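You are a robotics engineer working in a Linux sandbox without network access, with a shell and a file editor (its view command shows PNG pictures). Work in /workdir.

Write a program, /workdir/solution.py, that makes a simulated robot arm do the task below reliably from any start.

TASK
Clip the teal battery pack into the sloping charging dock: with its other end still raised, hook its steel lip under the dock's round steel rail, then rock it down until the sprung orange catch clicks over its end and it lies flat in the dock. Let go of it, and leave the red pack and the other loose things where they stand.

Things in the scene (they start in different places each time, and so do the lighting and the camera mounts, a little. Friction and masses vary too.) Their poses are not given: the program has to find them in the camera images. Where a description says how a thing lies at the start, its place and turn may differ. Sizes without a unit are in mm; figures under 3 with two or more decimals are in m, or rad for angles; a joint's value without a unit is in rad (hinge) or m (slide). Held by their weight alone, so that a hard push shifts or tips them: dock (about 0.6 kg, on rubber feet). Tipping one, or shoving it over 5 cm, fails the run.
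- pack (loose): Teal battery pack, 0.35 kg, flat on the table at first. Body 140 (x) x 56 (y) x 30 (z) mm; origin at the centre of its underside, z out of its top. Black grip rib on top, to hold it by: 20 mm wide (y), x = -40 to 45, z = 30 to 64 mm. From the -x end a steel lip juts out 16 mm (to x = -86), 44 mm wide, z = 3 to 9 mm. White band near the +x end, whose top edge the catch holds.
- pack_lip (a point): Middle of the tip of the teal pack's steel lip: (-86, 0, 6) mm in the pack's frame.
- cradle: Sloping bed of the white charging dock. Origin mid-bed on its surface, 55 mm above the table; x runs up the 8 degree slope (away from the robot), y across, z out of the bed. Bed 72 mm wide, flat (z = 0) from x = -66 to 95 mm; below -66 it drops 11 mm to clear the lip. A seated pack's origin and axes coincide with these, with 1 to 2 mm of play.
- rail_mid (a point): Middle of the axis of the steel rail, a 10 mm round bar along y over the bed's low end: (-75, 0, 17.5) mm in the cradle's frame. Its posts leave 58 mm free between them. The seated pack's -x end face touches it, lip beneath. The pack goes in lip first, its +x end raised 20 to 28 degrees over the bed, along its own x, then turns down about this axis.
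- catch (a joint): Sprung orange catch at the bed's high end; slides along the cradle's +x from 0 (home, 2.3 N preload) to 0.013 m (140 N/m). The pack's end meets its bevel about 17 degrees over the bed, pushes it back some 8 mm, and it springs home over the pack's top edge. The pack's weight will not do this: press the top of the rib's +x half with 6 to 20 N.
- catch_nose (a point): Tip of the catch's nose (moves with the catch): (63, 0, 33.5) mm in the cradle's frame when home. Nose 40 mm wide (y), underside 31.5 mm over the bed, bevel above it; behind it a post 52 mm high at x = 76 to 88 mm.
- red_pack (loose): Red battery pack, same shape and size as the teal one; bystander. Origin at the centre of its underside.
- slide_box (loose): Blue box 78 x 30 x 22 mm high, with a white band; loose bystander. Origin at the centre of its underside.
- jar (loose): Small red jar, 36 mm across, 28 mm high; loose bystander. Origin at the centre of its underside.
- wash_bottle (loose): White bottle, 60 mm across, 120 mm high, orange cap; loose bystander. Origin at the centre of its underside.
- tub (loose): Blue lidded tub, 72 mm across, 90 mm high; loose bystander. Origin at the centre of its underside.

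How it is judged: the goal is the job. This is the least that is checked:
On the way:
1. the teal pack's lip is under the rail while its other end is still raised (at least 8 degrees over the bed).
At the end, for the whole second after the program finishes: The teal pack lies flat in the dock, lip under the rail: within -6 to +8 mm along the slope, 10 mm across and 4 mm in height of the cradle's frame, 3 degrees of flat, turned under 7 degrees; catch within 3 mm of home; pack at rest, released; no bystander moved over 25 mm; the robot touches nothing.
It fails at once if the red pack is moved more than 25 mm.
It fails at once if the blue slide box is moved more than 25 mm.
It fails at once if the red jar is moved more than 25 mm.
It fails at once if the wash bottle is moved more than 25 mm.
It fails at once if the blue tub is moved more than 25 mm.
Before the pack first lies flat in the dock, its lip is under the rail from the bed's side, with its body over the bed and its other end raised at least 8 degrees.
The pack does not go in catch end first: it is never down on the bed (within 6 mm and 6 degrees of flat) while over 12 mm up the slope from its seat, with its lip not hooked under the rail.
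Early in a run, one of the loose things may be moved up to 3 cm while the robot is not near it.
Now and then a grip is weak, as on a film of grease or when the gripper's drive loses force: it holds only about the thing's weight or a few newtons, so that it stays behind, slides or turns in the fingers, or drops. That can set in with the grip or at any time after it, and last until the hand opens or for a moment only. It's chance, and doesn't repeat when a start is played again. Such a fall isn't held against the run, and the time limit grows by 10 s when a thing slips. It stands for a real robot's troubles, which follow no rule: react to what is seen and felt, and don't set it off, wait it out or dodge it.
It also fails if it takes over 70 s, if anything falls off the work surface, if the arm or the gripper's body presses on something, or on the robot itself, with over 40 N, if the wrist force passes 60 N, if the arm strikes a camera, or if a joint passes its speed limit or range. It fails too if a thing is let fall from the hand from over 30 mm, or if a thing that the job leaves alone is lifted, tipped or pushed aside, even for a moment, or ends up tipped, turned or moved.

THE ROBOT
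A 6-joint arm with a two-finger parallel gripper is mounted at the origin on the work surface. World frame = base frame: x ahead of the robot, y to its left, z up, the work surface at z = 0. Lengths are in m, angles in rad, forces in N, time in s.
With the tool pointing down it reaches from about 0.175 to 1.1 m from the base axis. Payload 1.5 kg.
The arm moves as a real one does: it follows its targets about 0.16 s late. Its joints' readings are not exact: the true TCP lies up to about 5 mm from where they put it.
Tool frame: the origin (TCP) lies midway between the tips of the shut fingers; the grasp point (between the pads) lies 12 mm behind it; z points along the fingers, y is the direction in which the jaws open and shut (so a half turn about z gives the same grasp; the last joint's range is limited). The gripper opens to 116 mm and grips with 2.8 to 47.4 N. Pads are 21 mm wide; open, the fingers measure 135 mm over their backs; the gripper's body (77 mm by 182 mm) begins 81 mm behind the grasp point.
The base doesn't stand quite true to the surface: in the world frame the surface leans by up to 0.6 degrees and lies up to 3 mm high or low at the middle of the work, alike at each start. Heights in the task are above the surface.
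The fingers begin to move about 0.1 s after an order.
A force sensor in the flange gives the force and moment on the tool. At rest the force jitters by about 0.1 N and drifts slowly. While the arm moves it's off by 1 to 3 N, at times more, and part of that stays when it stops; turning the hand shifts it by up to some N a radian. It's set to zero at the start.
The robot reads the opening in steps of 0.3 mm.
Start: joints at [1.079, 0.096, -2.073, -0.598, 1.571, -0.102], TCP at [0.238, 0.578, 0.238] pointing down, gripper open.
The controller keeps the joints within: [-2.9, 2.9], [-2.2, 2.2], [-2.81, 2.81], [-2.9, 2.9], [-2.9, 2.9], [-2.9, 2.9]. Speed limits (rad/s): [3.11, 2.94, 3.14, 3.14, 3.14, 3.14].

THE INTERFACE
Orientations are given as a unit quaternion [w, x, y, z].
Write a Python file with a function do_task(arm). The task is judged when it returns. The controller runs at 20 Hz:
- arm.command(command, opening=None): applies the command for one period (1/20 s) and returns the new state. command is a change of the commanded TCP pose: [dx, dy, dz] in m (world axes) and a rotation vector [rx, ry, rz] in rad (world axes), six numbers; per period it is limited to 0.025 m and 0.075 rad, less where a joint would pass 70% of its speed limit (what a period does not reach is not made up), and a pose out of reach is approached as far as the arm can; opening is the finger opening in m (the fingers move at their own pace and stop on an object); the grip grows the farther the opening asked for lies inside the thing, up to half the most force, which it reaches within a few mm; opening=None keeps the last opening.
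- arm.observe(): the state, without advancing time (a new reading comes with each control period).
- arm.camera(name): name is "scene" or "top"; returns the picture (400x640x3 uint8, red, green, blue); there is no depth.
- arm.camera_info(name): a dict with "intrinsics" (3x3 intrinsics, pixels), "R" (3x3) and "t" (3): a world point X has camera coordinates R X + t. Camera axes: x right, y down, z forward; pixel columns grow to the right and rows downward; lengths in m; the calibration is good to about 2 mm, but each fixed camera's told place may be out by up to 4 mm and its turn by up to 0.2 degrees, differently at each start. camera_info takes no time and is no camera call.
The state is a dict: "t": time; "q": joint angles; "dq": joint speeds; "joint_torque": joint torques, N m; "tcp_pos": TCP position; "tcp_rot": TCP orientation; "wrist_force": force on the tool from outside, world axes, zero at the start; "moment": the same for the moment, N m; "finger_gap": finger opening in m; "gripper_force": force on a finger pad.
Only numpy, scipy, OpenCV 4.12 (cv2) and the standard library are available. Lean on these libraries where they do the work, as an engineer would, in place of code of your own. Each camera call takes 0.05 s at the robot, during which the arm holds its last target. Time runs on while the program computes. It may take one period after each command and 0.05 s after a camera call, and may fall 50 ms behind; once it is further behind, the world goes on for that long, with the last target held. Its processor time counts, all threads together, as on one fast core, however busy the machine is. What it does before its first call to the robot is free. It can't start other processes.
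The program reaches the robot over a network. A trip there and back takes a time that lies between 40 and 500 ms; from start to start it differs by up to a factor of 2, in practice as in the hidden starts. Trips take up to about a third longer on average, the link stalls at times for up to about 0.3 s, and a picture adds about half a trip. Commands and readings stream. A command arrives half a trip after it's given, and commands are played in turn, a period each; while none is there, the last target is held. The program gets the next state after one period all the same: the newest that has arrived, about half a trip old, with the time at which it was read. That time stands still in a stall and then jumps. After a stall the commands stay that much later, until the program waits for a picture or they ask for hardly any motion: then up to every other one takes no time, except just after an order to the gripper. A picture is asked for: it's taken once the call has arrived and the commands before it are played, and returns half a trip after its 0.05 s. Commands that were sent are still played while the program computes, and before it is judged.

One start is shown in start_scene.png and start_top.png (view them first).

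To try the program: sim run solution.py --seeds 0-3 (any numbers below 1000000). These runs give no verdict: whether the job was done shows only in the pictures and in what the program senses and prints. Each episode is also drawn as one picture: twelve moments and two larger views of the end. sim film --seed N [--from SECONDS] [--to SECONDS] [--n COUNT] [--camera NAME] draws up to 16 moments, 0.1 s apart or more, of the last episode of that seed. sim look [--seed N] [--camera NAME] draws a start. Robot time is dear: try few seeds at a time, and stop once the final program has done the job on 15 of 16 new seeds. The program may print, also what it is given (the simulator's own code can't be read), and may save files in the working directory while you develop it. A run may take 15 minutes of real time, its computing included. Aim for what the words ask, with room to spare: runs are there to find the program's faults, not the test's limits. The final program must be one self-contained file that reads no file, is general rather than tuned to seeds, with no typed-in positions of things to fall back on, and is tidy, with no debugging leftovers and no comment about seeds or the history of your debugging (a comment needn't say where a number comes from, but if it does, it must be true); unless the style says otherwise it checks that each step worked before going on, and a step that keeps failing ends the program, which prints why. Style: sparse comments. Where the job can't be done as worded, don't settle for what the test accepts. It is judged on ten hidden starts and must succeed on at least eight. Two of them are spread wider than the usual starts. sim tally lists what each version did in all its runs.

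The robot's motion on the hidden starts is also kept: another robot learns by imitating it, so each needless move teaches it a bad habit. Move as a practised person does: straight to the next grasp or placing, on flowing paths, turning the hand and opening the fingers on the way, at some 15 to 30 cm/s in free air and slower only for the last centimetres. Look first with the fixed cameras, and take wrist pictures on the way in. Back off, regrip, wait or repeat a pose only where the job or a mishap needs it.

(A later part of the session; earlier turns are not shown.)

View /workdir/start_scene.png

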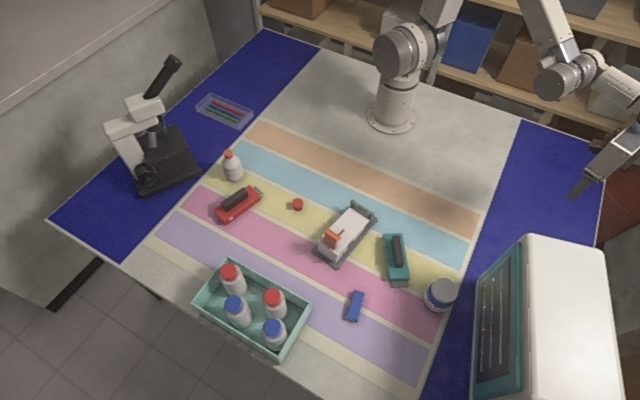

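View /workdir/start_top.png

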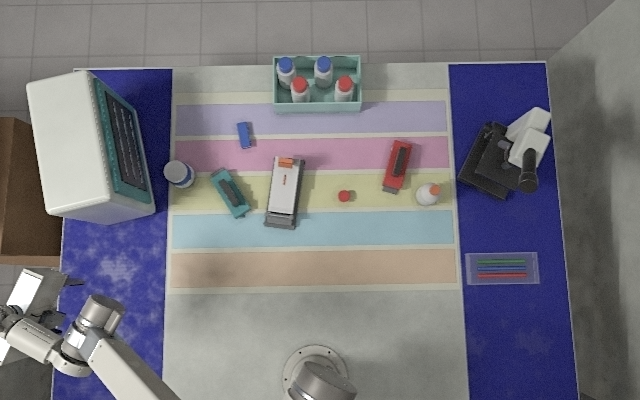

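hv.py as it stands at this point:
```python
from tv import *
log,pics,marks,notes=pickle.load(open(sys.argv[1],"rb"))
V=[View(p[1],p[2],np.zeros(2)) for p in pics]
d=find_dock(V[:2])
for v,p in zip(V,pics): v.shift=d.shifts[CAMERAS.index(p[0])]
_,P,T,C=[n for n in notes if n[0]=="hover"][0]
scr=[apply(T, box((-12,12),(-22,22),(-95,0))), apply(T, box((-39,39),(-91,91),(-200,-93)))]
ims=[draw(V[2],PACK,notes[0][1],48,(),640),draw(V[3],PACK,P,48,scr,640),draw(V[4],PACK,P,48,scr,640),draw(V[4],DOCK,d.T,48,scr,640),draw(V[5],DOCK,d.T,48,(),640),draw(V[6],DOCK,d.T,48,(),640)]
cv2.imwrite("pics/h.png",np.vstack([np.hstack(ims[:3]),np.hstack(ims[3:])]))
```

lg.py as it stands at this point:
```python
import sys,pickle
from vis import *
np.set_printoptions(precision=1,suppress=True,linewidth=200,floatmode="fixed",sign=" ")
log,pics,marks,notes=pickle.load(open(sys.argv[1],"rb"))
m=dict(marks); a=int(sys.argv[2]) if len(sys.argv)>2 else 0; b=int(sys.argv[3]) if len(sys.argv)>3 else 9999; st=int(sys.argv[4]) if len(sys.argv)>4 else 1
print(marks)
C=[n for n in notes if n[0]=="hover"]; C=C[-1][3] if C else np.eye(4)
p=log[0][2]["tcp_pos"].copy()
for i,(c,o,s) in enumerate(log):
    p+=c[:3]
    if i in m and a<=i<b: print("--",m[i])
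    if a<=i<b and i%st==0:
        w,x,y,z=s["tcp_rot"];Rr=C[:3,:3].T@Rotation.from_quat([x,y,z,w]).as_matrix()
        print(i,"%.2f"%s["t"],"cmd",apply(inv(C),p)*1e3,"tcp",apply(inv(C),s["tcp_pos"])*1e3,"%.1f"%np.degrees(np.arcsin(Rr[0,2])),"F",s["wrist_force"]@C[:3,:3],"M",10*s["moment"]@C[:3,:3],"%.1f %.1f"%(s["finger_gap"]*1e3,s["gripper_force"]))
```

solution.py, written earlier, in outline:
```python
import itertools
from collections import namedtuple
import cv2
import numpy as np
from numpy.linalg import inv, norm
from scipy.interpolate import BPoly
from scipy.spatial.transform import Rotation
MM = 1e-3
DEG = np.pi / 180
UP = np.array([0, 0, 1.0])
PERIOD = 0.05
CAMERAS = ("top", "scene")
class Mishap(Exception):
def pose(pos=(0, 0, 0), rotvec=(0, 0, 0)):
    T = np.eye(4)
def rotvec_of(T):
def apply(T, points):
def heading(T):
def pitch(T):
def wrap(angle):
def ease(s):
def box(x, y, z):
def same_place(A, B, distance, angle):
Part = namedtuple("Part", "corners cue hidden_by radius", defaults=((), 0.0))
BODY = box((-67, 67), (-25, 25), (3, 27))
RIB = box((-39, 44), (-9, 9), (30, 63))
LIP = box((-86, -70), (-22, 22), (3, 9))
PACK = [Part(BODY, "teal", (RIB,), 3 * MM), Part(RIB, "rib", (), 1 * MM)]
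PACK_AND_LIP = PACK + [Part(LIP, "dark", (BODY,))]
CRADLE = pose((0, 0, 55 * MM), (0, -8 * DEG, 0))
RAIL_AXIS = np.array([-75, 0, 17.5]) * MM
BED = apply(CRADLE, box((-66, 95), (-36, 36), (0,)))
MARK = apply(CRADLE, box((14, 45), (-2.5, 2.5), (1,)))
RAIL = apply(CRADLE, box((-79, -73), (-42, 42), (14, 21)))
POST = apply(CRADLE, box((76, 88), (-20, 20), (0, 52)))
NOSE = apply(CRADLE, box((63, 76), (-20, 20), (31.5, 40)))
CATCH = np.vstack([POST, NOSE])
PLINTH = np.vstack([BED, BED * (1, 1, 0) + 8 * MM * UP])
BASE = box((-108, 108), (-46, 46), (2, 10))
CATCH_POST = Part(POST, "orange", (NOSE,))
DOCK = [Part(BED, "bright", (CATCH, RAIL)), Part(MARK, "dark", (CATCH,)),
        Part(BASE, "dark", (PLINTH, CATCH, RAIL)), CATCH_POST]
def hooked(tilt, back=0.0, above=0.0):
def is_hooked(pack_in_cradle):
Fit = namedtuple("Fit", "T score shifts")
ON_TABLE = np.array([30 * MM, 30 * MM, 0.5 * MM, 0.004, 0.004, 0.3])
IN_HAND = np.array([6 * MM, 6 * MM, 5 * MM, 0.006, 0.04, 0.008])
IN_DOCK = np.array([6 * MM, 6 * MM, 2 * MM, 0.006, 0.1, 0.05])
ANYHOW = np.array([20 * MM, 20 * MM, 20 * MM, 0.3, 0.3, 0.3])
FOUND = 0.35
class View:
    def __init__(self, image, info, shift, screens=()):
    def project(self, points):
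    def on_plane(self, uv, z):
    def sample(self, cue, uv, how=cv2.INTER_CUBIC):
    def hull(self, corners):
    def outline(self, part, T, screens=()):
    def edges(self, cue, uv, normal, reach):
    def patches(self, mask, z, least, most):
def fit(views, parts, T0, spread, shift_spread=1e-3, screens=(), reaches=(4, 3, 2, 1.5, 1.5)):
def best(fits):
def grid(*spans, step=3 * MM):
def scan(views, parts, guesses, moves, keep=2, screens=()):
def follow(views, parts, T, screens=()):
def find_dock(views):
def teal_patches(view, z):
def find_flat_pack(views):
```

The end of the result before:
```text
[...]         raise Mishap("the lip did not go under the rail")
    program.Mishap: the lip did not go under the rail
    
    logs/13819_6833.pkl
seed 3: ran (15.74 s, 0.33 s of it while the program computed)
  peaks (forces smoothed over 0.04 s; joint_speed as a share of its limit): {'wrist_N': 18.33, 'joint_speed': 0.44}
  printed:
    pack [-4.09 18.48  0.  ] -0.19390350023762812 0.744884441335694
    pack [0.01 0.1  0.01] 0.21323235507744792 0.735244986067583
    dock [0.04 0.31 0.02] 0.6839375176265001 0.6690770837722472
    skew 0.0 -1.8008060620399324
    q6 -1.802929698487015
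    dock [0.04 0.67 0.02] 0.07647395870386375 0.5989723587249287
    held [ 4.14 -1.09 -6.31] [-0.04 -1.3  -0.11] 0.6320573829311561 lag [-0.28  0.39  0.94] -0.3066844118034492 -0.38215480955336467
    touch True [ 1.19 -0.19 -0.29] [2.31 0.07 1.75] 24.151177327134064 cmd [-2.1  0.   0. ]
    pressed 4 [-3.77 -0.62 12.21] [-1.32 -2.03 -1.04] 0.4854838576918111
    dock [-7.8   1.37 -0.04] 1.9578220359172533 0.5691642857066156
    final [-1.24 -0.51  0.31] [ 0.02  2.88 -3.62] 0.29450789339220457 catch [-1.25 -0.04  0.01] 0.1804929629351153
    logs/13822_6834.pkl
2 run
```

```bash
cd /workdir; cat > hv.py <<'E'
import pickle,sys
from solution import *
def draw(v,items,c,h=44,S=480):
    u0=v.project(c).astype(int)-h
    im=cv2.getRectSubPix(cv2.merge(v.rgb[::-1]).astype(np.uint8),(2*h,2*h),(float(u0[0]+h-.5),float(u0[1]+h-.5)))
    im=cv2.resize(im,(S,S),interpolation=cv2.INTER_CUBIC); k=S/2/h
    for parts,T,col in items:
      for p in parts:
        for q in v.outline(p,T)[1]:
            cv2.circle(im,tuple(np.round((q-u0+.5)*k-.5).astype(int).tolist()),1,col,-1)
    return im
def load(f):
    log,pics,marks,notes=pickle.load(open(f,"rb"))
    V=[View(p[1],p[2],np.zeros(2)) for p in pics]
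    d=find_dock(V[:2]); H=[]
    for v,p in zip(V,pics):
        v.shift=d.shifts[CAMERAS.index(p[0])]; v.name=p[0]; v.k=p[4]
        s=p[3]; w,x,y,z=s["tcp_rot"]; v.hand=pose(s["tcp_pos"],Rotation.from_quat([x,y,z,w]).as_rotvec()); back=s["finger_gap"]*500+12
        v.screens=[apply(v.hand,b) for b in [box((-11, 11), (-back, back), (-95, 0)), box((-32, 32), (-93, 93), (-205, -95)),box((-40, 40), (-40, 40), (-330, -205))]]
    return log,V,marks,notes
if __name__=="__main__":
  rows=[]
  for f in sys.argv[1:]:
    log,V,marks,notes=load(f)
    _,P,T,C=[n for n in notes if n[0]=="hover"][0]
    k=[i for i,m in marks if m=="align"][0]
    W=[v for v in V if v.k>=k]
    D=[n for n in notes if n[0]=="dock"][-1][1]
    c=C[:3,3]+.03*UP
    rows.append(np.hstack([draw(v,[(PACK,P,(0,255,0))],c) for v in W[:2]]+[draw(v,[(PACK,D@CRADLE,(0,255,0)),([CATCH_POST],D,(255,0,0))],c) for v in W[-2:]]))
  cv2.imwrite("pics/h.png",np.vstack(rows))
E
python3 hv.py logs/13819_6833.pkl logs/13822_6834.pkl; python3 lg.py logs/13819_6833.pkl 135; python3 lg.py logs/13822_6834.pkl 150
```

View /workdir/pics/h.png

```text
[(0, 'approach'), (53, 'grasp'), (73, 'close'), (83, 'carry'), (123, 'align'), (126, 'hook')]
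135 8.46 cmd [11.6 -4.0 79.9] tcp [ 16.4   1.0  93.7] 24.4 F [-0.6 -1.2 -2.9] M [-0.2  7.0 -0.1] 19.8 23.7
136 8.49 cmd [ 9.5 -4.2 78.6] tcp [ 16.6   0.9  92.6] 24.6 F [-1.1 -1.7 -2.8] M [-0.0  7.0  0.1] 19.8 23.7
137 8.55 cmd [ 7.4 -4.2 77.5] tcp [ 16.9   0.8  90.5] 24.9 F [-1.8 -1.2 -3.0] M [-0.1  7.0 -0.2] 19.8 23.7
138 8.60 cmd [ 5.4 -4.3 76.5] tcp [ 17.1   0.6  88.5] 25.2 F [-1.3 -1.3 -3.0] M [-0.1  7.2 -0.1] 19.8 23.7
139 8.65 cmd [ 3.7 -4.3 75.7] tcp [ 17.3   0.4  86.6] 25.4 F [-1.0 -1.3 -2.6] M [-0.1  7.1  0.1] 19.8 23.7
140 8.71 cmd [ 2.2 -4.3 75.0] tcp [16.7 -0.2 84.6] 25.5 F [-1.3 -1.0 -3.4] M [ 0.1  6.7  0.0] 19.8 23.7
141 8.75 cmd [ 1.1 -4.3 74.5] tcp [15.5 -1.0 83.1] 25.6 F [-0.9 -1.0 -3.4] M [ 0.1  7.0  0.0] 19.8 23.7
142 8.80 cmd [ 0.1 -4.3 74.0] tcp [13.4 -2.4 81.3] 25.6 F [-0.6 -1.4 -2.3] M [-0.1  7.3  0.1] 19.8 23.7
143 8.82 cmd [-0.7 -4.3 73.7] tcp [12.3 -3.1 80.5] 25.6 F [-0.9 -1.0 -1.7] M [-0.2  6.2  0.0] 19.8 23.7
144 8.89 cmd [-1.4 -4.3 73.4] tcp [10.2 -4.3 79.8] 25.7 F [-0.1 -0.9  3.6] M [-0.5  2.6 -0.1] 19.8 23.7
[(0, 'approach'), (69, 'grasp'), (88, 'close'), (98, 'carry'), (144, 'align'), (147, 'hook'), (182, 'rock'), (212, 'press'), (216, 'release')]
150 9.35 cmd [ 14.2   0.3  92.1] tcp [ 15.6   0.6  96.0] 24.0 F [-1.3 -1.1 -3.6] M [-0.2  8.3 -0.1] 19.8 23.6
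151 9.43 cmd [ 12.9   0.5  90.2] tcp [ 15.6   0.7  95.9] 24.0 F [-1.2 -1.2 -3.5] M [-0.3  8.3 -0.2] 19.8 23.6
152 9.47 cmd [ 11.3   0.6  88.5] tcp [ 15.6   0.6  95.9] 24.0 F [-1.0 -1.5 -3.6] M [-0.2  8.2 -0.1] 19.8 23.6
153 9.53 cmd [  9.4   0.7  86.9] tcp [ 15.5   0.6  95.6] 24.0 F [-0.8 -1.5 -3.3] M [-0.3  8.1 -0.1] 19.8 23.6
154 9.57 cmd [  7.4   0.8  85.6] tcp [ 15.4   0.6  95.1] 24.0 F [-0.3 -1.6 -3.1] M [-0.3  7.9 -0.1] 19.8 23.6
155 9.62 cmd [  5.3   0.8  84.4] tcp [ 14.9   0.6  93.9] 23.9 F [-0.5 -1.1 -3.6] M [-0.2  8.2 -0.1] 19.8 23.6
156 9.67 cmd [  3.1   0.8  83.2] tcp [ 14.6   0.6  93.2] 23.8 F [-0.5 -1.3 -3.6] M [-0.2  8.3 -0.1] 19.8 23.6
157 9.72 cmd [  1.0   0.8  82.2] tcp [ 14.2   0.4  92.5] 23.7 F [-0.4 -1.4 -3.4] M [-0.2  8.2 -0.1] 19.8 23.6
158 9.76 cmd [-1.1  0.8 81.2] tcp [ 14.0   0.3  92.0] 23.6 F [-0.2 -1.4 -2.8] M [-0.4  7.7 -0.2] 19.8 23.6
159 9.82 cmd [-2.9  0.8 80.4] tcp [ 13.0   0.5  90.7] 23.4 F [ 0.5 -1.4 -3.3] M [-0.5  7.1 -0.2] 19.8 23.6
160 9.88 cmd [-4.3  0.8 79.7] tcp [ 10.5   1.3  88.4] 23.1 F [ 0.0 -1.8 -3.0] M [-0.5  7.1 -0.2] 19.8 23.6
161 9.92 cmd [-5.5  0.8 79.2] tcp [  8.0   2.1  86.1] 22.8 F [-0.2 -1.3 -3.4] M [-0.4  7.7 -0.2] 19.8 23.6
162 9.97 cmd [-6.5  0.8 78.8] tcp [  4.8   3.1  83.8] 22.6 F [-0.6 -2.0 -4.6] M [-0.2  8.4 -0.2] 19.8 23.6
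163 10.02 cmd [-7.3  0.8 78.4] tcp [  2.3   3.8  82.5] 22.6 F [-0.2 -0.4 -4.0] M [-0.0  8.0  0.0] 19.8 23.6
164 10.07 cmd [-7.9  0.8 78.1] tcp [-0.4  3.8 81.3] 22.5 F [-0.2 -0.4 -4.4] M [ 0.1  8.2  0.1] 19.8 23.6
165 10.12 cmd [-8.5  0.8 77.9] tcp [-2.2  3.6 80.5] 22.5 F [-0.3 -0.8 -3.8] M [ 0.1  8.1  0.0] 19.8 23.6
166 10.17 cmd [-8.8  0.8 77.7] tcp [-3.4  3.2 80.0] 22.6 F [-0.1 -1.3 -3.8] M [-0.2  8.1 -0.1] 19.8 23.6
167 10.22 cmd [-9.0  0.8 77.6] tcp [-4.8  2.7 79.6] 22.6 F [-0.1 -1.5 -3.8] M [-0.3  8.0 -0.1] 19.8 23.6
168 10.28 cmd [-9.3  0.8 77.5] tcp [-5.7  2.2 79.3] 22.6 F [-0.1 -1.8 -4.2] M [-0.3  8.0 -0.1] 19.8 23.6
169 10.29 cmd [-9.6  0.8 77.4] tcp [-6.0  2.1 79.2] 22.6 F [-0.1 -2.0 -3.8] M [-0.3  8.0 -0.2] 19.8 23.6
170 10.37 cmd [-9.9  0.8 77.2] tcp [-7.1  1.7 78.8] 22.7 F [-1.3 -1.1 -4.3] M [-0.3  8.1 -0.1] 19.8 23.6
171 10.43 cmd [-10.1   0.8  77.1] tcp [-7.8  1.5 78.6] 22.7 F [-1.1 -1.2 -4.2] M [-0.2  8.1 -0.0] 19.8 23.6
172 10.47 cmd [-10.4   0.8  77.0] tcp [-8.2  1.3 78.5] 22.7 F [-1.3 -1.3 -4.1] M [-0.2  8.0 -0.1] 19.8 23.6
173 10.51 cmd [-10.7   0.8  76.9] tcp [-8.4  1.3 78.4] 22.7 F [-0.9 -1.1 -3.5] M [-0.2  8.0 -0.0] 19.8 23.6
174 10.57 cmd [-11.0   0.8  76.8] tcp [-8.8  1.2 78.3] 22.7 F [-0.9 -0.7 -3.9] M [-0.2  8.0 -0.1] 19.8 23.6
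175 10.62 cmd [-11.2   0.8  76.6] tcp [-9.0  1.2 78.2] 22.7 F [-0.6 -1.0 -4.3] M [-0.2  7.9 -0.0] 19.8 23.6
176 10.68 cmd [-11.5   0.8  76.5] tcp [-9.3  1.2 78.1] 22.7 F [-0.3 -1.1 -4.0] M [-0.2  7.2 -0.2] 19.8 23.6
177 10.72 cmd [-11.8   0.8  76.4] tcp [-9.5  1.2 78.1] 22.8 F [ 0.4 -1.2 -4.2] M [-0.2  6.1 -0.3] 19.8 23.6
178 10.78 cmd [-12.1   0.8  76.3] tcp [-9.6  1.2 78.1] 22.8 F [ 0.5 -1.1 -3.6] M [-0.1  5.1 -0.4] 19.8 23.6
179 10.82 cmd [-12.3   0.8  76.1] tcp [-9.7  1.2 78.1] 22.8 F [ 1.3 -1.2 -3.1] M [ 0.0  4.1 -0.5] 19.8 23.6
180 10.86 cmd [-12.6   0.8  76.0] tcp [-9.8  1.2 78.1] 22.8 F [ 1.6 -1.0 -2.9] M [ 0.1  3.1 -0.6] 19.8 23.6
181 10.93 cmd [-12.9   0.8  75.9] tcp [-10.0   1.1  78.1] 22.9 F [ 1.9 -0.9 -2.1] M [ 0.3  1.2 -0.8] 19.8 23.6
-- rock
182 10.96 cmd [-12.5   0.8  75.9] tcp [-10.1   1.1  78.1] 22.9 F [ 2.3 -0.9 -1.9] M [ 0.4  0.2 -0.9] 19.8 23.6
183 11.02 cmd [-11.6   0.8  76.0] tcp [-10.3   1.1  78.1] 22.9 F [ 3.3 -1.0 -1.5] M [ 0.5 -1.6 -1.0] 19.8 23.6
184 11.05 cmd [-10.3   0.8  76.0] tcp [-10.4   1.1  78.1] 22.9 F [ 3.7 -1.0 -1.0] M [ 0.6 -2.7 -1.2] 19.8 23.7
185 11.08 cmd [-8.9  0.8 75.8] tcp [-10.5   1.1  78.1] 22.9 F [ 4.4 -0.9 -1.2] M [ 0.7 -4.0 -1.3] 19.8 23.7
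186 11.17 cmd [-7.5  0.8 75.3] tcp [-10.9   1.0  77.9] 22.9 F [ 4.0 -1.4 -0.8] M [ 0.1 -3.6 -1.3] 19.8 23.6
187 11.22 cmd [-6.6  0.8 74.5] tcp [-11.1   1.1  77.7] 22.9 F [ 3.4 -1.4 -1.0] M [-0.3 -2.3 -1.2] 19.8 23.6
188 11.27 cmd [-5.8  0.8 73.5] tcp [-11.1   1.1  77.7] 22.9 F [ 3.4 -1.6 -1.0] M [-0.3 -2.5 -1.2] 19.8 23.6
189 11.32 cmd [-5.1  0.8 72.3] tcp [-11.3   1.1  77.4] 22.8 F [ 4.9 -2.0  0.8] M [-0.7 -8.0 -1.7] 19.8 23.7
190 11.35 cmd [-4.2  0.8 71.0] tcp [-12.0   1.1  76.4] 22.6 F [ 4.9 -0.7  1.0] M [ 0.4 -7.3 -1.5] 19.8 23.7
191 11.43 cmd [-3.3  0.8 69.7] tcp [-14.9   0.8  72.5] 21.5 F [ 2.0 -1.1 -2.3] M [ 0.4  0.5 -0.9] 19.8 23.6
192 11.47 cmd [-2.4  0.8 68.2] tcp [-15.7   0.6  70.9] 20.9 F [ 1.3 -1.0 -1.8] M [ 0.0  0.5 -0.9] 19.8 23.6
193 11.51 cmd [-1.5  0.8 66.7] tcp [-15.2   0.5  70.5] 20.4 F [ 0.3 -0.2 -2.2] M [ 1.9  4.4 -0.2] 19.8 23.6
194 11.57 cmd [-0.6  0.8 65.1] tcp [-14.2   0.2  69.6] 19.5 F [-4.0 -0.1  1.0] M [ 1.8  9.4  0.5] 19.8 23.6
195 11.60 cmd [  0.2   0.8  63.4] tcp [-13.8   0.2  69.2] 19.2 F [-3.5 -0.9  0.7] M [ 1.5  9.0  0.5] 19.8 23.6
196 11.67 cmd [  1.1   0.8  61.8] tcp [-12.7   0.1  68.0] 18.1 F [-3.2 -1.1  1.0] M [ 1.1  8.0  0.5] 19.8 23.6
197 11.72 cmd [  1.9   0.8  60.1] tcp [-11.6   0.1  66.8] 17.0 F [-3.6 -0.8  2.4] M [ 1.1  7.9  0.4] 19.8 23.6
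198 11.78 cmd [  2.6   0.8  58.4] tcp [-10.5   0.0  65.7] 16.1 F [-3.7 -1.2  3.2] M [ 1.2  7.8  0.5] 19.8 23.6
199 11.82 cmd [  3.3   0.8  56.7] tcp [-9.5 -0.1 64.4] 15.0 F [-3.7 -1.0  3.3] M [ 1.3  8.0  0.5] 19.8 23.6
200 11.88 cmd [  4.0   0.8  55.0] tcp [-8.0 -0.2 63.6] 14.1 F [-5.7 -0.9 12.4] M [ 2.0  6.2 -0.3] 19.8 23.7
201 11.92 cmd [  4.6   0.8  53.5] tcp [-7.8 -0.4 61.7] 12.9 F [ 1.4 -1.9  0.1] M [-2.3  0.9 -0.8] 19.8 23.7
202 11.97 cmd [  5.1   0.8  51.9] tcp [-6.9 -0.3 60.1] 11.8 F [-1.5 -1.6  0.2] M [-0.4  7.4  0.3] 19.8 23.7
203 12.03 cmd [  5.6   0.8  50.5] tcp [-5.8 -0.3 58.2] 10.4 F [-1.7 -1.7  1.7] M [ 0.0  7.3  0.3] 19.8 23.7
204 12.07 cmd [  6.0   0.8  49.2] tcp [-5.1 -0.3 56.8] 9.4 F [-1.8 -2.0  1.6] M [ 0.6  7.7  0.0] 19.8 23.7
205 12.12 cmd [  6.4   0.8  47.9] tcp [-4.2 -0.3 54.9] 8.0 F [-1.6 -0.6  1.9] M [ 1.1  7.8  0.4] 19.8 23.7
206 12.17 cmd [  6.7   0.8  46.8] tcp [-3.5 -0.2 53.5] 7.0 F [-1.2 -1.3  2.3] M [ 1.2  7.5  0.4] 19.8 23.7
207 12.22 cmd [  7.0   0.8  45.9] tcp [-2.7 -0.2 51.7] 5.7 F [-2.3 -1.2  3.0] M [ 1.3  7.8  0.4] 19.8 23.7
208 12.28 cmd [  7.2   0.8  45.2] tcp [-2.0 -0.2 50.1] 4.6 F [-1.5 -0.7  3.0] M [ 1.4  7.7  0.6] 19.8 23.7
209 12.32 cmd [  7.3   0.8  44.6] tcp [-1.4 -0.2 48.7] 3.5 F [-1.3 -1.1  2.5] M [ 1.4  7.8  0.6] 19.8 23.7
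210 12.36 cmd [  7.4   0.8  44.3] tcp [-1.1 -0.3 47.7] 2.8 F [-1.8 -1.0  2.7] M [ 1.3  8.0  0.6] 19.8 23.7
211 12.43 cmd [  7.4   0.8  44.2] tcp [-0.4 -0.3 46.1] 1.6 F [-2.2 -1.7  1.6] M [ 0.9  8.3  0.6] 19.8 23.7
-- press
212 12.47 cmd [  7.4   0.8  44.0] tcp [-0.1 -0.3 45.4] 0.9 F [-1.5 -1.6 -1.5] M [ 0.1  5.6 -0.0] 19.8 23.7
213 12.53 cmd [  7.4   0.8  43.8] tcp [ 1.0 -0.4 44.9] 0.1 F [-4.5 -0.5 10.0] M [ 2.6  8.1  0.4] 19.8 23.7
214 12.57 cmd [  7.4   0.8  43.8] tcp [ 2.1 -0.6 44.9] -0.3 F [-1.9 -1.1  4.7] M [ 1.3  3.0  0.4] 19.8 23.7
215 12.62 cmd [  7.4   0.8  43.7] tcp [ 3.2 -0.8 44.8] -0.8 F [-4.2 -1.6  8.3] M [ 2.2  6.2  0.2] 19.8 23.7
-- release
216 12.68 cmd [  7.4   0.8  43.8] tcp [ 3.9 -1.0 44.8] -1.2 F [-4.0 -1.3  8.5] M [ 2.0  6.3  0.2] 19.8 23.7
217 12.72 cmd [  7.4   0.8  44.1] tcp [ 4.3 -1.1 44.8] -1.4 F [-4.4 -1.3  9.2] M [ 2.1  6.7  0.2] 19.8 23.7
218 12.76 cmd [  7.4   0.8  44.5] tcp [ 4.5 -1.1 44.8] -1.5 F [-5.1 -1.0 10.0] M [ 2.4  7.5  0.2] 19.8 23.7
219 12.82 cmd [  7.5   0.8  44.9] tcp [ 4.6 -1.1 44.7] -1.6 F [-8.0 -0.2 16.1] M [  4.2  14.2   0.3] 19.8 23.7
220 12.86 cmd [  7.5   0.8  45.2] tcp [ 4.6 -1.1 44.7] -1.6 F [-8.3 -0.1 16.6] M [  4.4  14.5   0.4] 19.8 23.7
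221 12.93 cmd [  7.5   0.8  45.2] tcp [ 4.2 -1.0 44.3] -1.8 F [-0.8 -1.7 -1.9] M [-0.5  1.2 -0.1] 21.3 0.0
222 12.97 cmd [  7.5   0.8  45.2] tcp [ 3.5 -0.9 43.9] -1.9 F [-0.4 -1.2 -1.6] M [-0.3  1.3 -0.1] 26.0 0.0
223 12.99 cmd [  7.5   0.8  45.8] tcp [ 3.4 -0.8 43.8] -1.9 F [-0.1 -1.3 -1.1] M [-0.4  0.8 -0.1] 28.1 0.0
224 13.06 cmd [  7.5   0.8  47.9] tcp [ 3.6 -0.4 43.8] -2.0 F [-0.4 -1.2 -1.0] M [-0.3  0.8 -0.0] 36.2 0.0
225 13.12 cmd [  7.6   0.8  52.7] tcp [ 4.5 -0.0 44.2] -2.0 F [-0.7 -1.8 -0.4] M [-0.3  0.8 -0.1] 42.0 0.0
226 13.17 cmd [  7.6   0.8  60.0] tcp [  5.1   0.2  44.5] -1.9 F [-0.5 -1.1 -0.4] M [-0.2  0.8 -0.0] 43.3 0.0
227 13.21 cmd [  7.4   0.8  69.0] tcp [  5.8   0.4  44.7] -1.9 F [-0.3 -0.9 -0.4] M [-0.3  0.7 -0.1] 43.6 0.0
228 13.28 cmd [  6.9   0.8  78.5] tcp [  6.3   0.8  44.9] -1.9 F [-0.8 -2.1 -0.5] M [-0.3  0.7 -0.1] 43.9 0.0
229 13.32 cmd [  5.9   0.8  87.9] tcp [  6.0   1.2  44.9] -2.1 F [-0.4 -0.9 -1.1] M [-0.3  0.7 -0.0] 43.9 0.0
230 13.36 cmd [  4.3   0.8  97.3] tcp [  5.5   1.4  45.4] -2.2 F [ 0.2 -1.4 -1.7] M [-0.3  0.7 -0.0] 43.9 0.0
231 13.39 cmd [   1.8    0.8  106.5] tcp [  5.2   1.6  46.9] -2.3 F [-0.3 -1.4 -2.2] M [-0.3  0.8 -0.1] 43.9 0.0
232 13.46 cmd [ -1.8   0.8 115.3] tcp [  5.1   1.9  53.5] -2.4 F [ 0.4 -1.3 -1.6] M [-0.3  0.8 -0.0] 43.9 0.0
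233 13.51 cmd [ -6.9   0.8 122.6] tcp [  5.4   2.1  61.1] -2.3 F [ 0.6 -0.5 -1.7] M [-0.2  0.7 -0.0] 43.9 0.0
234 13.57 cmd [-12.7   0.8 127.1] tcp [  5.9   2.4  71.7] -2.2 F [-0.9 -1.5 -2.6] M [-0.3  0.7 -0.1] 43.9 0.0
235 13.62 cmd [-17.1   0.8 128.8] tcp [  6.1   2.8  83.2] -2.0 F [ 0.1 -2.0 -1.4] M [-0.2  0.7 -0.0] 43.9 0.0
236 13.68 cmd [-19.2   0.8 129.3] tcp [  6.1   3.2  93.4] -1.9 F [-0.6 -1.6 -1.3] M [-0.3  0.8 -0.1] 43.9 0.0
237 13.72 cmd [-19.7   0.8 129.4] tcp [   6.1    3.5  102.2] -1.7 F [-0.5 -1.7 -1.3] M [-0.2  0.6 -0.1] 43.9 0.0
```

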